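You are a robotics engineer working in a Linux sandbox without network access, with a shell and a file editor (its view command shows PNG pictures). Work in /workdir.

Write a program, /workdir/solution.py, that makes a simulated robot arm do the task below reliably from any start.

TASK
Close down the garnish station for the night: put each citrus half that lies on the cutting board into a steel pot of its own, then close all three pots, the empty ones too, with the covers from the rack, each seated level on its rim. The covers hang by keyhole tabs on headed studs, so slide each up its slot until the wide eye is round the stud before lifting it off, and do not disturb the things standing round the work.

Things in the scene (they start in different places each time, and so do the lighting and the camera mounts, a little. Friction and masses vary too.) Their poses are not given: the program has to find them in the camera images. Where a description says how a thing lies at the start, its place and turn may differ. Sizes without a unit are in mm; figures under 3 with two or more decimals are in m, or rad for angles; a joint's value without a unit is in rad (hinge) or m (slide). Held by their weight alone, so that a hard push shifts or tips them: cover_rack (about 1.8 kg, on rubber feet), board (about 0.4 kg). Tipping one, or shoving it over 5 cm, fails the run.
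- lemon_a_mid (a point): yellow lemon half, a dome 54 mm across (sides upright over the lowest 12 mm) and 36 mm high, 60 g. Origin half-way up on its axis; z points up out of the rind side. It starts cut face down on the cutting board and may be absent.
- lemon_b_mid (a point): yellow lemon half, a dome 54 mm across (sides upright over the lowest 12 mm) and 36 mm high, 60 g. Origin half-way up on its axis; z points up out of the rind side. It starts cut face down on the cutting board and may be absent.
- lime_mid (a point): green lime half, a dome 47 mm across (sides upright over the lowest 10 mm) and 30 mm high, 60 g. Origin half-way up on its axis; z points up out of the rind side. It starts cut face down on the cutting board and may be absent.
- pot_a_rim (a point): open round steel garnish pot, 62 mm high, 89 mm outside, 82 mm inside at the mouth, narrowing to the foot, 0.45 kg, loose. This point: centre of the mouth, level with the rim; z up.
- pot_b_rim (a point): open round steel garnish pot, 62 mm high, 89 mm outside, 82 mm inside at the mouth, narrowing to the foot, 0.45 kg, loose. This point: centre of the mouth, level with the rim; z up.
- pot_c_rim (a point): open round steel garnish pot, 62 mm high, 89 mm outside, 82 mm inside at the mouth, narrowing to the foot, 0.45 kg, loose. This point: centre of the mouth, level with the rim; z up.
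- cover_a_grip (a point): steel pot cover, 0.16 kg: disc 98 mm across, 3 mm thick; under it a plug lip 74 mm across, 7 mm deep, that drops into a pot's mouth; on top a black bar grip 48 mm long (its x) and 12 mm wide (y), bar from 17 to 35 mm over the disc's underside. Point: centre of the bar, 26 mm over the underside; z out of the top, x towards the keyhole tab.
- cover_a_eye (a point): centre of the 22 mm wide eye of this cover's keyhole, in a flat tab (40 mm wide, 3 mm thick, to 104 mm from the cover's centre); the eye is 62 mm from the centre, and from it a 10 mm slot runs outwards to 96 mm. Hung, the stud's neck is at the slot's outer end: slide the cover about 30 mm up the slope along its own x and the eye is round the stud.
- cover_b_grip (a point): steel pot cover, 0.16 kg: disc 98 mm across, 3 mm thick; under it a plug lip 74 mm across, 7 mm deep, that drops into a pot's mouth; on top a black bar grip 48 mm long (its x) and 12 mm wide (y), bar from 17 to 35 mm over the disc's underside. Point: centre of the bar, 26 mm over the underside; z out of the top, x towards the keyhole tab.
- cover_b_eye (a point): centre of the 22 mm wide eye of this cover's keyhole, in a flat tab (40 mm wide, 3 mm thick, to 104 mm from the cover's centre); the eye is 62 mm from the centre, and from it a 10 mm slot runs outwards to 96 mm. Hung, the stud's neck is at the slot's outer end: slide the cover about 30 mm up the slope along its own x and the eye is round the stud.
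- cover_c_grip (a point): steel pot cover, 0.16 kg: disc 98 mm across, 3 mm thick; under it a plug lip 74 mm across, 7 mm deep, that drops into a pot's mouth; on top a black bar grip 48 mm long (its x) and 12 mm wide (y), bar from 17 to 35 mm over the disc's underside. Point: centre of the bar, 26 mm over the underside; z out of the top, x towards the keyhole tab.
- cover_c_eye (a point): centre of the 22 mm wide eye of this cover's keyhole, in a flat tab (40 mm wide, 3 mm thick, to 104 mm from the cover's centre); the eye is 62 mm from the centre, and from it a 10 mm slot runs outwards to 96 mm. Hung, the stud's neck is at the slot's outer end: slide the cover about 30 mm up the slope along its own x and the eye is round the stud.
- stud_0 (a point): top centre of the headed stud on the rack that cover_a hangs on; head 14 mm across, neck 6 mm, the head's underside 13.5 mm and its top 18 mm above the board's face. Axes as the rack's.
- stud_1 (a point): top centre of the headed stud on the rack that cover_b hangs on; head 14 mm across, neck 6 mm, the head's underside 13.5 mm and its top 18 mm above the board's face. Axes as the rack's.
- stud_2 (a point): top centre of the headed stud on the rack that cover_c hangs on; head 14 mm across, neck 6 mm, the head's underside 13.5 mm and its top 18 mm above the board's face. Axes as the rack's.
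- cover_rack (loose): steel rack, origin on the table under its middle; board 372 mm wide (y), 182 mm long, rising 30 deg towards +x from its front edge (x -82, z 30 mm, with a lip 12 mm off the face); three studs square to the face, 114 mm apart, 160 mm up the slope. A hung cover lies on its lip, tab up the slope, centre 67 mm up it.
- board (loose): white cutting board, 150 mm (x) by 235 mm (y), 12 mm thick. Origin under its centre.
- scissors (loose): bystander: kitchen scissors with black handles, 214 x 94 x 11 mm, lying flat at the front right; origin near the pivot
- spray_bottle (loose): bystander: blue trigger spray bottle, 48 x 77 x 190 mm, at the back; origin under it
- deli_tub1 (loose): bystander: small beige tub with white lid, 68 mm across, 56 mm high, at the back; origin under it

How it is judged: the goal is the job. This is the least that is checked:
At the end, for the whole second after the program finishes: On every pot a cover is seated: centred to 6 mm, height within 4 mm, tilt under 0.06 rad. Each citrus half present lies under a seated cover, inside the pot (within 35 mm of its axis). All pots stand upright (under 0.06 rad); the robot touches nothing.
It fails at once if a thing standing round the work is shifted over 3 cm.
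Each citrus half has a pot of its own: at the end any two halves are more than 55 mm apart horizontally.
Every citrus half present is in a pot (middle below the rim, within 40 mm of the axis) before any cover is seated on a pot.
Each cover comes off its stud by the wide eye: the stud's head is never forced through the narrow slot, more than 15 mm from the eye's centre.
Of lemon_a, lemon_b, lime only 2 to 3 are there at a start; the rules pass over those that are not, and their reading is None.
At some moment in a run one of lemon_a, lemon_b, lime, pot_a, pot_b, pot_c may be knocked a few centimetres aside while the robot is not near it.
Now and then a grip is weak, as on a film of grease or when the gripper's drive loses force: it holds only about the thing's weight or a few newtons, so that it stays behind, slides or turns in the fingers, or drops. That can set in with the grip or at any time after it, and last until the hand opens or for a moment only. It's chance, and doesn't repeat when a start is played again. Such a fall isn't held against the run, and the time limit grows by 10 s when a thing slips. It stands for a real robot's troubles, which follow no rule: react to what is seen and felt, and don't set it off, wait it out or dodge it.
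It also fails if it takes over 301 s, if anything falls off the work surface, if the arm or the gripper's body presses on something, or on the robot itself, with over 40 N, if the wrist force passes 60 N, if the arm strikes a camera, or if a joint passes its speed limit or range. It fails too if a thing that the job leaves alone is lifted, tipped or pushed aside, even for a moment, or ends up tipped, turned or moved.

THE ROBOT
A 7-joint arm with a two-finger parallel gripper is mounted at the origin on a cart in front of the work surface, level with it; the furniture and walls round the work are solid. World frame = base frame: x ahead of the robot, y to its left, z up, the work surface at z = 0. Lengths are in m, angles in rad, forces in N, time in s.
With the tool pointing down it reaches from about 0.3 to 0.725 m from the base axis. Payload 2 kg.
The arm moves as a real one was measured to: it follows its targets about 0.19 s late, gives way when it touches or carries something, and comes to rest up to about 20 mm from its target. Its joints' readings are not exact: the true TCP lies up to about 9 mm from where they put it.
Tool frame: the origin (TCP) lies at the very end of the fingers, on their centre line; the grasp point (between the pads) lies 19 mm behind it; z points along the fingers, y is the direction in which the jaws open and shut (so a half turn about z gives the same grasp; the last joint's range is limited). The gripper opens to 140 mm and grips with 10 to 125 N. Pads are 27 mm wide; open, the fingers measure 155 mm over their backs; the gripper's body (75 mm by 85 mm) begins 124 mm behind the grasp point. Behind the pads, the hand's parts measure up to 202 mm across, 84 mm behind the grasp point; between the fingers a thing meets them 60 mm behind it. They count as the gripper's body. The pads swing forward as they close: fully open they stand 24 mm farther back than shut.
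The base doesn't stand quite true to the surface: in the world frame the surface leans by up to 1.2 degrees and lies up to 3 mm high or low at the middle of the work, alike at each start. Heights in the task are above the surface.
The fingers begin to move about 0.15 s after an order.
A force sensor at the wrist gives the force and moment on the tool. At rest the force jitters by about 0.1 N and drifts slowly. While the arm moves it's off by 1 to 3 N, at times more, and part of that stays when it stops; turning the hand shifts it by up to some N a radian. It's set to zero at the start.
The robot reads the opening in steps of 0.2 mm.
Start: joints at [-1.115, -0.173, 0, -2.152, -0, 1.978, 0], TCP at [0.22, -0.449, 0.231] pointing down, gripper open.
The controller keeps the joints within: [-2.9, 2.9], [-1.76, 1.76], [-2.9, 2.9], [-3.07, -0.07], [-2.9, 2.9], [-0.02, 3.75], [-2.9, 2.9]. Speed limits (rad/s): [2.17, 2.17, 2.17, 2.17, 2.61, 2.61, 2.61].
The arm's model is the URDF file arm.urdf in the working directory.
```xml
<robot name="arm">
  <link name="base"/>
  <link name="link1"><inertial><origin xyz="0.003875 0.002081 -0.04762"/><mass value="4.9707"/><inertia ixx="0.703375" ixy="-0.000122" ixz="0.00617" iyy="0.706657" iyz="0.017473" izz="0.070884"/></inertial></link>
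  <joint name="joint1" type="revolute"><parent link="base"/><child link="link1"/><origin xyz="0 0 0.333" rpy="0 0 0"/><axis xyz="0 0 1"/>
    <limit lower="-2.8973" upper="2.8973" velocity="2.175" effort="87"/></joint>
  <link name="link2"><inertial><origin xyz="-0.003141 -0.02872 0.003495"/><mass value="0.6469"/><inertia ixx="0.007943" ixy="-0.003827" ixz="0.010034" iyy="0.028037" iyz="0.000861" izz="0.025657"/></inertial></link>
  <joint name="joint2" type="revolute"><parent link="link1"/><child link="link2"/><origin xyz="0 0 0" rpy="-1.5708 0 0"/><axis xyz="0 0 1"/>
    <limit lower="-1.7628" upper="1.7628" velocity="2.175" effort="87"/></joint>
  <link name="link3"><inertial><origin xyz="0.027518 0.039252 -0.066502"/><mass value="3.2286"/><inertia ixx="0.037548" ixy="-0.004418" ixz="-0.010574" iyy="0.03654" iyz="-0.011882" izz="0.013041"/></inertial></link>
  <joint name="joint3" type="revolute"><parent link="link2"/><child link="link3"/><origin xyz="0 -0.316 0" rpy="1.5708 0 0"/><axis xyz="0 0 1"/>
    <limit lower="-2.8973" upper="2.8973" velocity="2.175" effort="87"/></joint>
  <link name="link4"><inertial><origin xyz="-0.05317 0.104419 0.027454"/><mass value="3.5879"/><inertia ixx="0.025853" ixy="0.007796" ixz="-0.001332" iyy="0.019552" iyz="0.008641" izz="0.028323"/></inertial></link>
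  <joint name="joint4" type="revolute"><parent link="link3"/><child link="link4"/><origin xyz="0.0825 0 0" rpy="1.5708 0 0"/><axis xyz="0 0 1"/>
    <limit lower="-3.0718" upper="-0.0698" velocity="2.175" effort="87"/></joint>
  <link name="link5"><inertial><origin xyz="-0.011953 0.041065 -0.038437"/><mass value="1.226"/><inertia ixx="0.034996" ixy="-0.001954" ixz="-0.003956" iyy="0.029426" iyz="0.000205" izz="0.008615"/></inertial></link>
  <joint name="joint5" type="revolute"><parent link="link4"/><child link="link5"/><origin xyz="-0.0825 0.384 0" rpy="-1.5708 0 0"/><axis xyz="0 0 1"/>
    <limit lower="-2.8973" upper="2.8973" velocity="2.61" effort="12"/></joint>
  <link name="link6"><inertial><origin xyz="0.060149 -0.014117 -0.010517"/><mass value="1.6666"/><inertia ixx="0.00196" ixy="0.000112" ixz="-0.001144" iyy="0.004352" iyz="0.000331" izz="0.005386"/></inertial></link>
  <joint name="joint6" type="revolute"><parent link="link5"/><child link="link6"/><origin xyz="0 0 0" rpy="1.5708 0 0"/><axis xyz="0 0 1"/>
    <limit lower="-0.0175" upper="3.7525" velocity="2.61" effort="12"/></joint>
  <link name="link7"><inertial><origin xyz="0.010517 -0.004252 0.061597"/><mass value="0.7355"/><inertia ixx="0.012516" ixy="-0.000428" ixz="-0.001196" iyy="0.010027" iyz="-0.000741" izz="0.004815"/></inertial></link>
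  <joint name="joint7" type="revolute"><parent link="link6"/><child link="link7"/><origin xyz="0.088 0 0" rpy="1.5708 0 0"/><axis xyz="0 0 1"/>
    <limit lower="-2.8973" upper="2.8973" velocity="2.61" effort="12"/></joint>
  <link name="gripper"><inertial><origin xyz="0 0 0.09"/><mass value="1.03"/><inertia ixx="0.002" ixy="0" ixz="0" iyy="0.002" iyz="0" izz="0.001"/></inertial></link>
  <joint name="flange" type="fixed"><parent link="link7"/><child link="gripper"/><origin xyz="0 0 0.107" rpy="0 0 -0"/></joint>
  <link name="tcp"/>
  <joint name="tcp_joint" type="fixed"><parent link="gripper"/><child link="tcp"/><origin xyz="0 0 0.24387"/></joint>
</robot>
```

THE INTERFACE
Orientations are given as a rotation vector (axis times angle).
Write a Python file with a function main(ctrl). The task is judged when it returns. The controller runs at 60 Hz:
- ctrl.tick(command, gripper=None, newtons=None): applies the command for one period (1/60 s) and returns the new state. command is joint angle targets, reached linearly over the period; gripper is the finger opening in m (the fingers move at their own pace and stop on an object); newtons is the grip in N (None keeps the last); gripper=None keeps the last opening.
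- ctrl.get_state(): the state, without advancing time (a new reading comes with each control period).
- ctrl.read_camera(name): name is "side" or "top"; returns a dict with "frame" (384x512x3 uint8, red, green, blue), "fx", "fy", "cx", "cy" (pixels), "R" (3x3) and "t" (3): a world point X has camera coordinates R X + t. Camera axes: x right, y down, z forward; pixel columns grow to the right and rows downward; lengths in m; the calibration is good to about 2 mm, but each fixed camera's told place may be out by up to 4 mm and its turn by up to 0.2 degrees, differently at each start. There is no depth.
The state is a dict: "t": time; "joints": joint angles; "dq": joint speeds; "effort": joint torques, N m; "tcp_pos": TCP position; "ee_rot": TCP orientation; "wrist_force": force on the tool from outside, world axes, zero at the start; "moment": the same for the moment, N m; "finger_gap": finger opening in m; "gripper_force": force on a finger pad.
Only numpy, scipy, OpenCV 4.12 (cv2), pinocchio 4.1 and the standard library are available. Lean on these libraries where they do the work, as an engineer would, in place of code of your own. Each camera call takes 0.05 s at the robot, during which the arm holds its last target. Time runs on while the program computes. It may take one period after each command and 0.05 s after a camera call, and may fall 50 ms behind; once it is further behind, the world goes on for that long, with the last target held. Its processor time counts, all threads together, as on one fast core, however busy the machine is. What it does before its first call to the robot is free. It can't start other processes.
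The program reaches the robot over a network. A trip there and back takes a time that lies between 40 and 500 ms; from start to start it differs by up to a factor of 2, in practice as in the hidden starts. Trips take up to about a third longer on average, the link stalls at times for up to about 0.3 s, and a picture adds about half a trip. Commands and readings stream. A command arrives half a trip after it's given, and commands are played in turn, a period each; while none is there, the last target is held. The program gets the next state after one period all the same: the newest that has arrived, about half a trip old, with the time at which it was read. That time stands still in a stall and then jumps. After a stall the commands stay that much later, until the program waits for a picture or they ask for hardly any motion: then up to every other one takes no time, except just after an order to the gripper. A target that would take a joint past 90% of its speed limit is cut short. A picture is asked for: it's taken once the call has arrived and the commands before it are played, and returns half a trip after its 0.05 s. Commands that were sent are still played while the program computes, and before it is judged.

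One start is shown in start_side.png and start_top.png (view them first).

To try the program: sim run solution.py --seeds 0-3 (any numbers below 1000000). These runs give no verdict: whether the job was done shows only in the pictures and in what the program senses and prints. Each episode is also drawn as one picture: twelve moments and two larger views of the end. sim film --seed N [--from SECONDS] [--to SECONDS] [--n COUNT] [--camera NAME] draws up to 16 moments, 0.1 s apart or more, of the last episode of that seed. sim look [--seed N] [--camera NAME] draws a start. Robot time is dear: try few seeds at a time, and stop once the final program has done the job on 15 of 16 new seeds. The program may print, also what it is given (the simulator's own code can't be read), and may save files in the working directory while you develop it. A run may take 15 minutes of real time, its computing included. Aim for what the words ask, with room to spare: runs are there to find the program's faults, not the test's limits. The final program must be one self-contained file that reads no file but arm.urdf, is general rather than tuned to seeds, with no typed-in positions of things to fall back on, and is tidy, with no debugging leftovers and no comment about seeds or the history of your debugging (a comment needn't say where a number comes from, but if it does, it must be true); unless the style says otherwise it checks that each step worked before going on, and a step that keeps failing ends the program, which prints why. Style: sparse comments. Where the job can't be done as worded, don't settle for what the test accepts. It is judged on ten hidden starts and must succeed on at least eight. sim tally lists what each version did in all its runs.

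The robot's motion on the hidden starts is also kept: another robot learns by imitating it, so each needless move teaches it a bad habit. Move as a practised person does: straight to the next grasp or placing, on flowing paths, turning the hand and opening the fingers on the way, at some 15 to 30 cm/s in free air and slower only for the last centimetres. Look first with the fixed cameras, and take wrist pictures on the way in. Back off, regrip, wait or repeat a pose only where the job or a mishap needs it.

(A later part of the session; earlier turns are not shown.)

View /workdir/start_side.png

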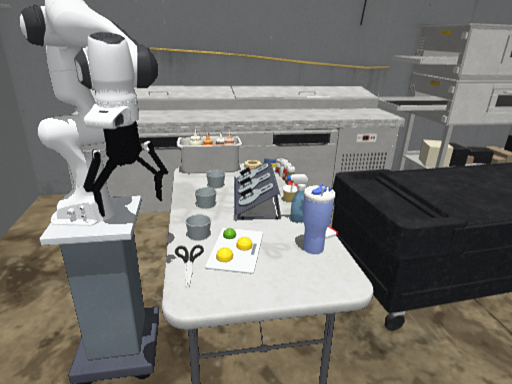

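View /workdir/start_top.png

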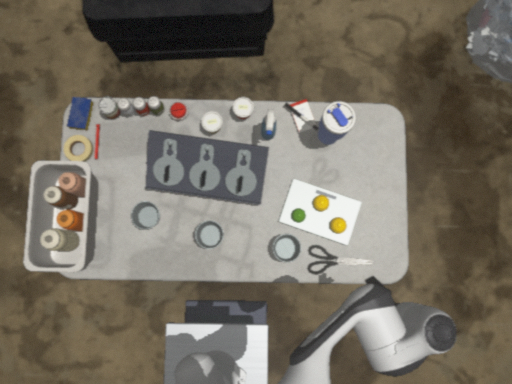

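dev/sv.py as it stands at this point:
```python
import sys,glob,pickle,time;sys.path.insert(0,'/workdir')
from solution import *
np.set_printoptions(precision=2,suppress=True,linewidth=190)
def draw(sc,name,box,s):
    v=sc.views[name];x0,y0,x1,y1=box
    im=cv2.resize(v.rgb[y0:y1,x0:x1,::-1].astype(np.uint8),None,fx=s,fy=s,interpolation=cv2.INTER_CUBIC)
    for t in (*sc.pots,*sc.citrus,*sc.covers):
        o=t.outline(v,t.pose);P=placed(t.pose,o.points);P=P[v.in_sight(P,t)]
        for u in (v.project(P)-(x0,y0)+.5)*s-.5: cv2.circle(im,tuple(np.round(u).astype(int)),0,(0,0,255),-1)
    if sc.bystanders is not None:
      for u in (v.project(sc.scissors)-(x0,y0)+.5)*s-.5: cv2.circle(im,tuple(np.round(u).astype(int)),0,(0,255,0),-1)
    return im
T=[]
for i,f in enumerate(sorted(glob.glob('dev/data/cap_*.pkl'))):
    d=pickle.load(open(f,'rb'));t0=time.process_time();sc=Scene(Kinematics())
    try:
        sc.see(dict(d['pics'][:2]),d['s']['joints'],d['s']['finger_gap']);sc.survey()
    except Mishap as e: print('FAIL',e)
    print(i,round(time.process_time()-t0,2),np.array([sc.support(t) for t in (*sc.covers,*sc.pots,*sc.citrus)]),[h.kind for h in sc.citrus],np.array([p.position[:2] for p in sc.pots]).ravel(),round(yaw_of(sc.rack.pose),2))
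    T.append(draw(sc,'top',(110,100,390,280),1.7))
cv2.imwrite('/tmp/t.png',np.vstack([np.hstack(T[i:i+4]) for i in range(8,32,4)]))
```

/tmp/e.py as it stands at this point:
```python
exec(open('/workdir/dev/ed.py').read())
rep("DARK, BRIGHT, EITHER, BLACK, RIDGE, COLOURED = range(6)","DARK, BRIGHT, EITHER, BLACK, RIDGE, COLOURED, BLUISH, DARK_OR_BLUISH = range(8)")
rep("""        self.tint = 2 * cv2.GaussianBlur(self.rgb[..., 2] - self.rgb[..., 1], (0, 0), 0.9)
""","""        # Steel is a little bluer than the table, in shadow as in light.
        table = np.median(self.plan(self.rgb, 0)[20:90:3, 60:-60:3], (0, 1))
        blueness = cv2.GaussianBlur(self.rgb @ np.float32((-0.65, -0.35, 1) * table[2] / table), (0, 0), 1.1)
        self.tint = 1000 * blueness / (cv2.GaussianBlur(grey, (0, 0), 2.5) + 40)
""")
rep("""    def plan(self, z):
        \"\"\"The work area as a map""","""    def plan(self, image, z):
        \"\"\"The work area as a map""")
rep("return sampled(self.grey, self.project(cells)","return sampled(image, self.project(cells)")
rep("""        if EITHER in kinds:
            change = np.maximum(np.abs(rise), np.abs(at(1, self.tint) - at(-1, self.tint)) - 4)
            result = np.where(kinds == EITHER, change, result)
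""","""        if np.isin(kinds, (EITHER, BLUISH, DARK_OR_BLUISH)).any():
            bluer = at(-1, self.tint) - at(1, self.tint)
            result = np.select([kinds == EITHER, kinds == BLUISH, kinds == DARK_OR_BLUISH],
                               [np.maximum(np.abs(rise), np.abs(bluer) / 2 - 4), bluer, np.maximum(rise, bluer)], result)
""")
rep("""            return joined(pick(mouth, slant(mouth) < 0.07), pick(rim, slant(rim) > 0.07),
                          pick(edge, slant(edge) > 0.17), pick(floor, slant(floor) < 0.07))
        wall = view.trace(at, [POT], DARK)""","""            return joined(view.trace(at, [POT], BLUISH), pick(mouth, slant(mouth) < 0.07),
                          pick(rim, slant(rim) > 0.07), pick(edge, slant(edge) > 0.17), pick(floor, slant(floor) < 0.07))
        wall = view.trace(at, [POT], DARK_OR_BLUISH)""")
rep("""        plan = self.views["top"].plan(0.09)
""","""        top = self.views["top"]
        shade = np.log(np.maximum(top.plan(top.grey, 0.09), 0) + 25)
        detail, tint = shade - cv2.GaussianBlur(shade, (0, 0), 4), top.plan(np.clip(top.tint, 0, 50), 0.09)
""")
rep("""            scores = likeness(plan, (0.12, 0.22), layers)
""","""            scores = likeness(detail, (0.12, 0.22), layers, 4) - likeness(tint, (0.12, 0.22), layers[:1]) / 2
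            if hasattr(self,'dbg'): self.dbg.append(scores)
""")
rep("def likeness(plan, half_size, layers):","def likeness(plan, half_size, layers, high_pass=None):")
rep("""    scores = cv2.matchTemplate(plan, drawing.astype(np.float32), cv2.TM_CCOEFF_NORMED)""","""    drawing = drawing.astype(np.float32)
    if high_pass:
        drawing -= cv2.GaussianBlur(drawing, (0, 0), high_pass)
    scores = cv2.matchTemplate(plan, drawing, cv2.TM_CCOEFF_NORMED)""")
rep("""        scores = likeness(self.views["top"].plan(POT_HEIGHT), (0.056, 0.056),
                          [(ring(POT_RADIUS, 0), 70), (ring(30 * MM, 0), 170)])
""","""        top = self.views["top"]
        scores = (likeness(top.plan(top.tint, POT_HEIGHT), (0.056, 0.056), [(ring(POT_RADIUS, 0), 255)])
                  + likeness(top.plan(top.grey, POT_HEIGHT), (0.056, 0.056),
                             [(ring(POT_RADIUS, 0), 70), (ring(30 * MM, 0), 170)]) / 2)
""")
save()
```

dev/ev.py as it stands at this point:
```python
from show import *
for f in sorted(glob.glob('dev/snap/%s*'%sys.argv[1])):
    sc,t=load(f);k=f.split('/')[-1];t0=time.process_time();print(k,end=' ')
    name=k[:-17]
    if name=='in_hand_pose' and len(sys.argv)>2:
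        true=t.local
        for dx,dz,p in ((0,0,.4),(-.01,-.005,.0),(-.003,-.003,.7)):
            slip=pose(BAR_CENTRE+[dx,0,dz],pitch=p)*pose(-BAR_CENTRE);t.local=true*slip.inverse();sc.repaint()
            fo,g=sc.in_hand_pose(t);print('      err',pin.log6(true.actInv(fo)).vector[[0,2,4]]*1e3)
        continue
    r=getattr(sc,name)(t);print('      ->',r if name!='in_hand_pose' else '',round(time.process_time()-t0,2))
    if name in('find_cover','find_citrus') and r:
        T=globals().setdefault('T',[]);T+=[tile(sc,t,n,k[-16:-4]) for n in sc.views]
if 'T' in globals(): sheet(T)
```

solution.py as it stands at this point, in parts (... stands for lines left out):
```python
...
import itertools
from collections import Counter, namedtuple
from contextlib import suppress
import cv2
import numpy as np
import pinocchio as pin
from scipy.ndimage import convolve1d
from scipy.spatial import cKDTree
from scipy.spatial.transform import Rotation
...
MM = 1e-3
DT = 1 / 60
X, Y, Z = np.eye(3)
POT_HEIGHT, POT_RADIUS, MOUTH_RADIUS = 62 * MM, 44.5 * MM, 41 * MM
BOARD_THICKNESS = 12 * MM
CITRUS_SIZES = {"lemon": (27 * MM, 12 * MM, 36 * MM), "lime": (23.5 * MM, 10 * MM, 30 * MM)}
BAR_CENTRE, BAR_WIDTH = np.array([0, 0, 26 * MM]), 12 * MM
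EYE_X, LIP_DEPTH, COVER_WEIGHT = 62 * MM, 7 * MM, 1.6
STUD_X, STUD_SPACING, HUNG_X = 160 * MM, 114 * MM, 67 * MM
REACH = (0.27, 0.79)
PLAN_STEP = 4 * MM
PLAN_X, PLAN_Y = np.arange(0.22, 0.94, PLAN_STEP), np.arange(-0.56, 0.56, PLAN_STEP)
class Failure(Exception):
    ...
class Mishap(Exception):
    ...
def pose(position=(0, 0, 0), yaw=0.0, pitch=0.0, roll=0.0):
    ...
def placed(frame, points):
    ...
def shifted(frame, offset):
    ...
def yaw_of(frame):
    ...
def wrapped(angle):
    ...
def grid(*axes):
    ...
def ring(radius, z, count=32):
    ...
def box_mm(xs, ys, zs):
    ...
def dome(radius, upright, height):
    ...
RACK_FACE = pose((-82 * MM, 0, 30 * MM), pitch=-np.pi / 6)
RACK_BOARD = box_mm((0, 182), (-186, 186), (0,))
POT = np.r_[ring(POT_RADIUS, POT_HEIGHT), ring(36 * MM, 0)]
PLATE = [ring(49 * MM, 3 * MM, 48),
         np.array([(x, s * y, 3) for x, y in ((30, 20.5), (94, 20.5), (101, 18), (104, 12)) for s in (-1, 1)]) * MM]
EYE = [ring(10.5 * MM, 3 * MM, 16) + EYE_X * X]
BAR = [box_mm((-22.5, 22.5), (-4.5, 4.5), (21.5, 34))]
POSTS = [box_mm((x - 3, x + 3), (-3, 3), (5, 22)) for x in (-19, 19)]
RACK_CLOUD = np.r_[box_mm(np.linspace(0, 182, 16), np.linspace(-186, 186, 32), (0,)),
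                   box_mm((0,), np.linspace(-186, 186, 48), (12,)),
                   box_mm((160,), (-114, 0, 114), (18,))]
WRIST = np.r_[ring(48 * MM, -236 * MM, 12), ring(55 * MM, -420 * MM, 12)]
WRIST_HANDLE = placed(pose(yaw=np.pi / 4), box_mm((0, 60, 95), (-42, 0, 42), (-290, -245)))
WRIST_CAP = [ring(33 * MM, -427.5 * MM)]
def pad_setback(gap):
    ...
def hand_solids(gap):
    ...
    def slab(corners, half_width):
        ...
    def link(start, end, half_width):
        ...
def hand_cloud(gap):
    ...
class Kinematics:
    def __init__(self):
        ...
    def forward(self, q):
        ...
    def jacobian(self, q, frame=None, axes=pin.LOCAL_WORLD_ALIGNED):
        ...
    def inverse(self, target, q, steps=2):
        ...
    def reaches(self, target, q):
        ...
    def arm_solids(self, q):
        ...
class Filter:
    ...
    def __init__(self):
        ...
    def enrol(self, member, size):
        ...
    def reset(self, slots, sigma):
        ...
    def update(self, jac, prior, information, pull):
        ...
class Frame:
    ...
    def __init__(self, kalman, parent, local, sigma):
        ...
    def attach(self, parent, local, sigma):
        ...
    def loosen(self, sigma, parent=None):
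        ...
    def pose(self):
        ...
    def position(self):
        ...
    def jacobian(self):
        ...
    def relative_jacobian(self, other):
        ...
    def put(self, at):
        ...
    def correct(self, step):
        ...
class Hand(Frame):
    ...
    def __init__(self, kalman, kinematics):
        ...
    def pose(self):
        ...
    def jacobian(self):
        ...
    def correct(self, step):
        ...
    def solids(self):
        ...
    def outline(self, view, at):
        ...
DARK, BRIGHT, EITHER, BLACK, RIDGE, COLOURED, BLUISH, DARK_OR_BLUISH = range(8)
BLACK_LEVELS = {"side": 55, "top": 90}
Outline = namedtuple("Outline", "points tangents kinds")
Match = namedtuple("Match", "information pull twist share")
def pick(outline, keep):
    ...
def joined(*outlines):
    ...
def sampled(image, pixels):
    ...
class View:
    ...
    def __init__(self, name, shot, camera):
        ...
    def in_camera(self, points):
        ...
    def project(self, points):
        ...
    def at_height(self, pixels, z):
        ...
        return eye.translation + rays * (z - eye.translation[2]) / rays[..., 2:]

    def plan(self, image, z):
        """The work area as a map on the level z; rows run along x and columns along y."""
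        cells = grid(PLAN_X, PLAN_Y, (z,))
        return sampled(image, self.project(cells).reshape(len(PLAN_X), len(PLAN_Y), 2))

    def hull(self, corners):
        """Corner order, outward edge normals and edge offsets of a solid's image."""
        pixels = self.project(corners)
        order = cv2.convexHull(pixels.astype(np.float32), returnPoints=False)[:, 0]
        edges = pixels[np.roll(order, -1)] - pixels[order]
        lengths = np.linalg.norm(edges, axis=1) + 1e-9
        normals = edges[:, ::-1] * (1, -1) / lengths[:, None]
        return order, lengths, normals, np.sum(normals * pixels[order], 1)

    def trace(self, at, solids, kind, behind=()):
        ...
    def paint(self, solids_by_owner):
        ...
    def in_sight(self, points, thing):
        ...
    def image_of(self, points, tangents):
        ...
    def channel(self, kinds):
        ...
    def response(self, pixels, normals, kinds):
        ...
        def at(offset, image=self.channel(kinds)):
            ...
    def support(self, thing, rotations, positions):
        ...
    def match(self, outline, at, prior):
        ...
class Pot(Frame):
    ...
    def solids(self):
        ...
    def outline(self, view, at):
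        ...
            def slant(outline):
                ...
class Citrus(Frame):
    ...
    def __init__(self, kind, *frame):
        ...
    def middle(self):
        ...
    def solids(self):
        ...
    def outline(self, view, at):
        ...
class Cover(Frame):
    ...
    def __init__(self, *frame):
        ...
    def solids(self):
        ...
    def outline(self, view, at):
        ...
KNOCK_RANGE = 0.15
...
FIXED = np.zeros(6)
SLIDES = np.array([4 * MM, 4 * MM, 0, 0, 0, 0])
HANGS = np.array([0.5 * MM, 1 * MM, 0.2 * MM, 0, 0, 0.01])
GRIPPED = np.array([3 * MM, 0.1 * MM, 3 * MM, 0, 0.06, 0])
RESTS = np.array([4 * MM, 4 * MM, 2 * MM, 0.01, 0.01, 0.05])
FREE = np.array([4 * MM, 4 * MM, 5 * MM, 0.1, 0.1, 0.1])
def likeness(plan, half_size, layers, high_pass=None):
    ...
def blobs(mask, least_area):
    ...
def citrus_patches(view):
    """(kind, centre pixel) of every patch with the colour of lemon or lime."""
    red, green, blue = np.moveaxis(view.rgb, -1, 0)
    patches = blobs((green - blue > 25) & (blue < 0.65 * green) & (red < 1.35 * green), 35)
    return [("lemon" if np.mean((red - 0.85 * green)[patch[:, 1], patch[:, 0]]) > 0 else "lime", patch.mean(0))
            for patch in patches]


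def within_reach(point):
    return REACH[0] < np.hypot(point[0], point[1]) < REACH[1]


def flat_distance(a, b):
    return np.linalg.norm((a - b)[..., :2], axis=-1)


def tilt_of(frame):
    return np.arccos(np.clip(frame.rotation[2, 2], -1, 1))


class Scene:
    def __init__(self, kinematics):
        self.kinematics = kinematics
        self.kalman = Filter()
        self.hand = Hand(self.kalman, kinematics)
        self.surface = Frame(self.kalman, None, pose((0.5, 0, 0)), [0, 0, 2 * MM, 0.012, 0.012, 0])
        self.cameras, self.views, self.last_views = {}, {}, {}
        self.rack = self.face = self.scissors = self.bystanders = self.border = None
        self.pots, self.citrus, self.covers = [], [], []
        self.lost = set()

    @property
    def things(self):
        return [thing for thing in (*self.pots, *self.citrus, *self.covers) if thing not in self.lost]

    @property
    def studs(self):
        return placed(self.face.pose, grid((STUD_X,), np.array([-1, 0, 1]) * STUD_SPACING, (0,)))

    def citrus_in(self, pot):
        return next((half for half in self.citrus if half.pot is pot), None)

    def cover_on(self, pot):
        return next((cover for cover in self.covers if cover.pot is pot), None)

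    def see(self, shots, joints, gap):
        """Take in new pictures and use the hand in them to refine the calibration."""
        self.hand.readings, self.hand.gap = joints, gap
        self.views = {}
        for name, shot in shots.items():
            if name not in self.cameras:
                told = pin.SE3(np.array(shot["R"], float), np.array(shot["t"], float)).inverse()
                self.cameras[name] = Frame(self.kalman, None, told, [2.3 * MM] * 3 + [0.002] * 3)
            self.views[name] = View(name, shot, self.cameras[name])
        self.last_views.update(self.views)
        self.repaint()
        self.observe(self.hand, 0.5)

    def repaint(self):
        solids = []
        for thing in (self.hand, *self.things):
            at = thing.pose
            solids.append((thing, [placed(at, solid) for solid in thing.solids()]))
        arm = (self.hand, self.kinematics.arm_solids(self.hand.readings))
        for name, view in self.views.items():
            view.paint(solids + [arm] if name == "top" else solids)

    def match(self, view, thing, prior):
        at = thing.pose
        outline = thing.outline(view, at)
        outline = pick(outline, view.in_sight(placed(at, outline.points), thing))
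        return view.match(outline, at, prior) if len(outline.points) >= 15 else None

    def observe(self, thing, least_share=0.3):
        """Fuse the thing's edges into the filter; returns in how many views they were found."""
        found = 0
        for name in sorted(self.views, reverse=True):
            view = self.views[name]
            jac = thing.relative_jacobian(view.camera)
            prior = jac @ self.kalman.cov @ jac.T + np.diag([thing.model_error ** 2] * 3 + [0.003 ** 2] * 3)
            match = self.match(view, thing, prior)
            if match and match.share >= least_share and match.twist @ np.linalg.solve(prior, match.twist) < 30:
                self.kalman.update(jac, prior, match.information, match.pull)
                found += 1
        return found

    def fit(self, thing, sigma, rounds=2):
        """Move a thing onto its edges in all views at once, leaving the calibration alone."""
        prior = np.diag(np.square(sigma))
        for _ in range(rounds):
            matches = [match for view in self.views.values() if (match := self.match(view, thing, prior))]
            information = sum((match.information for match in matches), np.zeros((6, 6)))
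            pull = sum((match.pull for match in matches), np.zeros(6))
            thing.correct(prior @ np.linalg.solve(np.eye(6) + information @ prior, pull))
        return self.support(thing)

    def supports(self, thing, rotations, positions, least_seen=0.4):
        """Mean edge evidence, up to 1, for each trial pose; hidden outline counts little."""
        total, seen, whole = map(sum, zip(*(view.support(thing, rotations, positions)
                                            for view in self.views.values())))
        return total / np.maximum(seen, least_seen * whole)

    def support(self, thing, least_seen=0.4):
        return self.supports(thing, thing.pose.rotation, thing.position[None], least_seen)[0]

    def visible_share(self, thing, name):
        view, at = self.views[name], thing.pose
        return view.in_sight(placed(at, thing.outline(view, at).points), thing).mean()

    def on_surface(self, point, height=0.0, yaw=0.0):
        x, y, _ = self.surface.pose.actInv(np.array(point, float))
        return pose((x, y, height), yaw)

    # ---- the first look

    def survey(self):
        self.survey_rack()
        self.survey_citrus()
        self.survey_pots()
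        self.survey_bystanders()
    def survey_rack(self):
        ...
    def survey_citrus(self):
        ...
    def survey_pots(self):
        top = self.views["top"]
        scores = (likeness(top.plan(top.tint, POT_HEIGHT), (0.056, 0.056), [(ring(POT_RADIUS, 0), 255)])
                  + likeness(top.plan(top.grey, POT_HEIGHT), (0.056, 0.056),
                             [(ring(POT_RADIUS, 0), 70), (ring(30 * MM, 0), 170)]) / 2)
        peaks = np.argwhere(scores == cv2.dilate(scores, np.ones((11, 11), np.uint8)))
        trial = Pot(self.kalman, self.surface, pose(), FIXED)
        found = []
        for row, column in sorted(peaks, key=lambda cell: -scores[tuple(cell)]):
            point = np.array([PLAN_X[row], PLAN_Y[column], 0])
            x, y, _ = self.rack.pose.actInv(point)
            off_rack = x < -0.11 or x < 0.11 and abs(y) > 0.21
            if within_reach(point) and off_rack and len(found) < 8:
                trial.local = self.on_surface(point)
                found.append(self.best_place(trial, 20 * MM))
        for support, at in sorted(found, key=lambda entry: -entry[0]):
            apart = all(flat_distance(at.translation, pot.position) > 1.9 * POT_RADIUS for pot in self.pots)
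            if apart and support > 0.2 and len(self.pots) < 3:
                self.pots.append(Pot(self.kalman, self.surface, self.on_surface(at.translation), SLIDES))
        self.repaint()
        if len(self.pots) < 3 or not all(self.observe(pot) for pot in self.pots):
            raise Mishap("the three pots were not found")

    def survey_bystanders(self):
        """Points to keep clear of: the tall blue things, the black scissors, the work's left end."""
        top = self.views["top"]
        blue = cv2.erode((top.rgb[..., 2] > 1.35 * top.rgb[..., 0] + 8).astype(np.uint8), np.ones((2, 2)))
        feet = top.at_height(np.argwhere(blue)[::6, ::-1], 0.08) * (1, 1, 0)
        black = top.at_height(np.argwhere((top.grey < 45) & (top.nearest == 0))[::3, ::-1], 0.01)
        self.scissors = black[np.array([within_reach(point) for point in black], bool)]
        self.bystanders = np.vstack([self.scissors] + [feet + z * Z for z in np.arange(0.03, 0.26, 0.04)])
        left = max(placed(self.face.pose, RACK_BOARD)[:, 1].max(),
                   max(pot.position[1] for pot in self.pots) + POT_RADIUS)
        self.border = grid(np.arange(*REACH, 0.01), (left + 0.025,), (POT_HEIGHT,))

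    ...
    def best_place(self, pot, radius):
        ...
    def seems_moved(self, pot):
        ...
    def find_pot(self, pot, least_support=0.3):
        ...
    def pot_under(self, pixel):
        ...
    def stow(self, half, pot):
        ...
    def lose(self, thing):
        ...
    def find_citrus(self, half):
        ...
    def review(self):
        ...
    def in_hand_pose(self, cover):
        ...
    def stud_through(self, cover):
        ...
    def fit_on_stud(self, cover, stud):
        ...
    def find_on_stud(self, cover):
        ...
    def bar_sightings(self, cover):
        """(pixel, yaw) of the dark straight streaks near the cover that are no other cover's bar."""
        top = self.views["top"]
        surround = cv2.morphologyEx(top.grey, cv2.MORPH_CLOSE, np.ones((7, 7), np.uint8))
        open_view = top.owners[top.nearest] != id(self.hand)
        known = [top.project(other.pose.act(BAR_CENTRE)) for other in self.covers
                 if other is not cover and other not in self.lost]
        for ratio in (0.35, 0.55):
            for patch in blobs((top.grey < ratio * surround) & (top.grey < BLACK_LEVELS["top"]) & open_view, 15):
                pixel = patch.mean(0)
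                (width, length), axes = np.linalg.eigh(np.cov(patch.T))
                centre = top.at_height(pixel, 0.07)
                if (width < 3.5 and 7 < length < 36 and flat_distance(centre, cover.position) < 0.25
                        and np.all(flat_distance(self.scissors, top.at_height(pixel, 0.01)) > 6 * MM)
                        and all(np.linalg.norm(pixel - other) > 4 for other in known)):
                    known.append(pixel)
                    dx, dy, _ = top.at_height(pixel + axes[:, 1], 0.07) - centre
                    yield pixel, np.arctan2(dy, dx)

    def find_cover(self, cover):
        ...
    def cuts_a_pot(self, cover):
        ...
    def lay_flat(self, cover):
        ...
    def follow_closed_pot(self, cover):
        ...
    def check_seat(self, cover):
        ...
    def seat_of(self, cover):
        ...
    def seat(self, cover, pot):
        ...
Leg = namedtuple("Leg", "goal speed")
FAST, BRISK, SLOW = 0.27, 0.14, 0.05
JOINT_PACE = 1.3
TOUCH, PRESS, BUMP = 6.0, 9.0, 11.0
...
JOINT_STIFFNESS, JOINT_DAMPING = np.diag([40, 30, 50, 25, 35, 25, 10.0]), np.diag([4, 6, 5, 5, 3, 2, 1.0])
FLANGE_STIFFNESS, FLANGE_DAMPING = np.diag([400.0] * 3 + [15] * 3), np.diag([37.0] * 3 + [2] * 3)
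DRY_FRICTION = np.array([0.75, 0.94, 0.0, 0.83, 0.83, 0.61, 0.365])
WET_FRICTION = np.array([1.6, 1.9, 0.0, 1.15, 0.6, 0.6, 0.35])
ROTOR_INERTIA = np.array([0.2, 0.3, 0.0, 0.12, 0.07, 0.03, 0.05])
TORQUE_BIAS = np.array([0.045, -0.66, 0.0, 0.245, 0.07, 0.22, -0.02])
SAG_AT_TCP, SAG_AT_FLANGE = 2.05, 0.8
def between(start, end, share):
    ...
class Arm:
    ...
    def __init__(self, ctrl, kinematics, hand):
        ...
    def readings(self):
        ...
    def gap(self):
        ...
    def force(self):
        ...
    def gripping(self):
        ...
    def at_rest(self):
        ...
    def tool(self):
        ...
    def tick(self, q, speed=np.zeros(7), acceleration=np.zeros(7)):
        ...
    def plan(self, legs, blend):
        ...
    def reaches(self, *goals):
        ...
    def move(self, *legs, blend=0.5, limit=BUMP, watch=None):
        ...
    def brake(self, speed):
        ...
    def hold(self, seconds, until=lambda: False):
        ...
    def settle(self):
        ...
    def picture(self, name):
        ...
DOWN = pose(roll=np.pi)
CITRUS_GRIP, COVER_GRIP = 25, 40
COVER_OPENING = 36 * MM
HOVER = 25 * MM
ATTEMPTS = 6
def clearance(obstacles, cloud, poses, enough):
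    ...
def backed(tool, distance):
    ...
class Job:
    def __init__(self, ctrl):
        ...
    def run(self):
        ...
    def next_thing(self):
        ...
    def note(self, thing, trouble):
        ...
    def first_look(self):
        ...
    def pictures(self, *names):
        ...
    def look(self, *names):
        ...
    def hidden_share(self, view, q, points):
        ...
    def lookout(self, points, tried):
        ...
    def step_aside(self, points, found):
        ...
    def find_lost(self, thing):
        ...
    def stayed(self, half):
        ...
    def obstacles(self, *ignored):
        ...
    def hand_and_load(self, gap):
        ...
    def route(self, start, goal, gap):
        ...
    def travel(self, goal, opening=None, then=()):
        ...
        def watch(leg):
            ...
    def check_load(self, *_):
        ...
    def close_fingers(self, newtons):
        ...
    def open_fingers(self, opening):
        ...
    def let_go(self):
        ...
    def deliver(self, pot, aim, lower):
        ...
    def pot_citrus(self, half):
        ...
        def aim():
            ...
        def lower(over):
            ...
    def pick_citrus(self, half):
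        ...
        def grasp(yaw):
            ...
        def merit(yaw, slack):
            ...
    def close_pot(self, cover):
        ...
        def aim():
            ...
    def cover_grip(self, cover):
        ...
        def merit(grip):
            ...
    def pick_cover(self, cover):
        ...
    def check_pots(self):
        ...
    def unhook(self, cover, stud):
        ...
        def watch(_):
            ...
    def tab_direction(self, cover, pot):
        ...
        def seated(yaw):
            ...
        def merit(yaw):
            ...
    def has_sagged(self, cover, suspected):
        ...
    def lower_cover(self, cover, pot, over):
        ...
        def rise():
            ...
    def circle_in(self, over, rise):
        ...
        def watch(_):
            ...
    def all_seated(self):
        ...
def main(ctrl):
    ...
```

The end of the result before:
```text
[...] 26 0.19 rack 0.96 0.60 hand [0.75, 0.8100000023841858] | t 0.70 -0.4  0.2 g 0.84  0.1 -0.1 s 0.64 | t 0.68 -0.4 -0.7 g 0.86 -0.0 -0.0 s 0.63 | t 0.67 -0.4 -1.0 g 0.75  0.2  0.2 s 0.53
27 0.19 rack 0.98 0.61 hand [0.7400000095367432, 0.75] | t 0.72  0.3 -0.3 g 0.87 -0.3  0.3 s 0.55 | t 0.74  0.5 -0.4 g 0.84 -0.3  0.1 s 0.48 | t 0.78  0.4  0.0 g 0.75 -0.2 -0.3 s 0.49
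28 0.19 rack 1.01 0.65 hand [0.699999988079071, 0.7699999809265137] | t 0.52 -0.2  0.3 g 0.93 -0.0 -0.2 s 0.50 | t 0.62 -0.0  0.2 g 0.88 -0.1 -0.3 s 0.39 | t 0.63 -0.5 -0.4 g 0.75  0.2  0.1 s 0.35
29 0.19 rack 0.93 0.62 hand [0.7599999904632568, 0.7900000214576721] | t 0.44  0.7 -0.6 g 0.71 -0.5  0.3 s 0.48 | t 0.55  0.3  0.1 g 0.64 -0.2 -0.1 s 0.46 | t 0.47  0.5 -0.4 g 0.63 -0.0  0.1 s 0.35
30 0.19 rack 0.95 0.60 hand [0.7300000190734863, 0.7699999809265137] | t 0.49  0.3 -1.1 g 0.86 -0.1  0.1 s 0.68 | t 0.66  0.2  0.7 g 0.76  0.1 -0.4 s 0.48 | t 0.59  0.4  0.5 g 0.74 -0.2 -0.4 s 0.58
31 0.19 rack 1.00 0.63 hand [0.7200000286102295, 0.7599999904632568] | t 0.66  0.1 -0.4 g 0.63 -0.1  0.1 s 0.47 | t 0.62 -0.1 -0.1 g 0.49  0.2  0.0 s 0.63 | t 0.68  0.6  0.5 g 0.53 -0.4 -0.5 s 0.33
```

```bash
cd /workdir && cat > /tmp/e.py <<'E'
exec(open('/workdir/dev/ed.py').read())
rep("""            if hasattr(self,'dbg'): self.dbg.append(scores)
""","")
rep("""        black = top.at_height(np.argwhere((top.grey < 45) & (top.nearest == 0))[::3, ::-1], 0.01)
        self.scissors = black[np.array([within_reach(point) for point in black], bool)]
""","""        streaks = np.argwhere(top.dark_streaks(0.5) & (top.nearest == 0))[::2, ::-1]
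        flat = top.at_height(streaks, 0.01)
        self.scissors = flat[within_reach(flat) & self.off_rack(top.at_height(streaks, 0.04))]
""")
rep("""    def hull(self, corners):""","""    def dark_streaks(self, ratio):
        \"\"\"Mask of the narrow black things that are darker than this share of their surroundings.\"\"\"
        surround = cv2.morphologyEx(self.grey, cv2.MORPH_CLOSE, np.ones((7, 7), np.uint8))
        return (self.grey < ratio * surround) & (self.grey < BLACK_LEVELS[self.name])

    def hull(self, corners):""")
rep("""        surround = cv2.morphologyEx(top.grey, cv2.MORPH_CLOSE, np.ones((7, 7), np.uint8))
""","")
rep("blobs((top.grey < ratio * surround) & (top.grey < BLACK_LEVELS[\"top\"]) & open_view, 15)","blobs(top.dark_streaks(ratio) & open_view, 15)")
rep("""def within_reach(point):
    return REACH[0] < np.hypot(point[0], point[1]) < REACH[1]
""","""def within_reach(points):
    radius = np.linalg.norm(points[..., :2], axis=-1)
    return (REACH[0] < radius) & (radius < REACH[1])
""")
rep("""            x, y, _ = self.rack.pose.actInv(point)
            off_rack = x < -0.11 or x < 0.11 and abs(y) > 0.21
            if within_reach(point) and off_rack and len(found) < 8:""","""            if len(found) < 8 and within_reach(point) and self.off_rack(point):""")
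rep("""    # ---- the first look
""","""    def off_rack(self, points):
        \"\"\"Whether points lie in front of the rack or beside it.\"\"\"
        x, y, _ = placed(self.rack.pose.inverse(), points).T
        return (x < -0.11) | (x < 0.11) & (np.abs(y) > 0.21)

    # ---- the first look
""")
save()
E
python /tmp/e.py
python - <<'E'
s=open('/workdir/dev/show.py').read()
s=s.replace("sc.repaint()\n    for v in sc.views.values(): v.tint=2*cv2.GaussianBlur(v.rgb[...,2]-v.rgb[...,1],(0,0),.9)","\n    sc.views={n:View(n,dict(frame=v.rgb,fx=v.focal[0],fy=v.focal[1],cx=v.centre[0],cy=v.centre[1]),v.camera) for n,v in sc.views.items()};sc.repaint()")
open('/workdir/dev/show.py','w').write(s)
E
python dev/sv.py | grep -c FAIL; cd dev; cd ..; for p in seems_moved find_pot in_hand check_seat find_citrus find_cover; do PYTHONPATH=dev python dev/ev.py $p; done 2>&1 | cut -c1-200
```

View /tmp/t.png

View /tmp/f.png

```text
0
Traceback (most recent call last):
  File "/workdir/dev/ev.py", line 1, in <module>
    from show import *
  File "/workdir/dev/show.py", line 2, in <module>
    from solution import *
  File "/workdir/solution.py", line 10, in <module>
    import cv2
ModuleNotFoundError: No module named 'cv2'
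Traceback (most recent call last):
  File "/workdir/dev/ev.py", line 1, in <module>
    from show import *
  File "/workdir/dev/show.py", line 2, in <module>
    from solution import *
  File "/workdir/solution.py", line 10, in <module>
    import cv2
ModuleNotFoundError: No module named 'cv2'
Traceback (most recent call last):
  File "/workdir/dev/ev.py", line 1, in <module>
    from show import *
  File "/workdir/dev/show.py", line 2, in <module>
    from solution import *
  File "/workdir/solution.py", line 10, in <module>
    import cv2
ModuleNotFoundError: No module named 'cv2'
Traceback (most recent call last):
  File "/workdir/dev/ev.py", line 1, in <module>
    from show import *
  File "/workdir/dev/show.py", line 2, in <module>
    from solution import *
  File "/workdir/solution.py", line 10, in <module>
    import cv2
ModuleNotFoundError: No module named 'cv2'
Traceback (most recent call last):
  File "/workdir/dev/ev.py", line 1, in <module>
    from show import *
  File "/workdir/dev/show.py", line 2, in <module>
    from solution import *
  File "/workdir/solution.py", line 10, in <module>
    import cv2
ModuleNotFoundError: No module named 'cv2'
Traceback (most recent call last):
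  File "/workdir/dev/ev.py", line 1, in <module>
    from show import *
  File "/workdir/dev/show.py", line 2, in <module>
    from solution import *
  File "/workdir/solution.py", line 10, in <module>
    import cv2
ModuleNotFoundError: No module named 'cv2'
```

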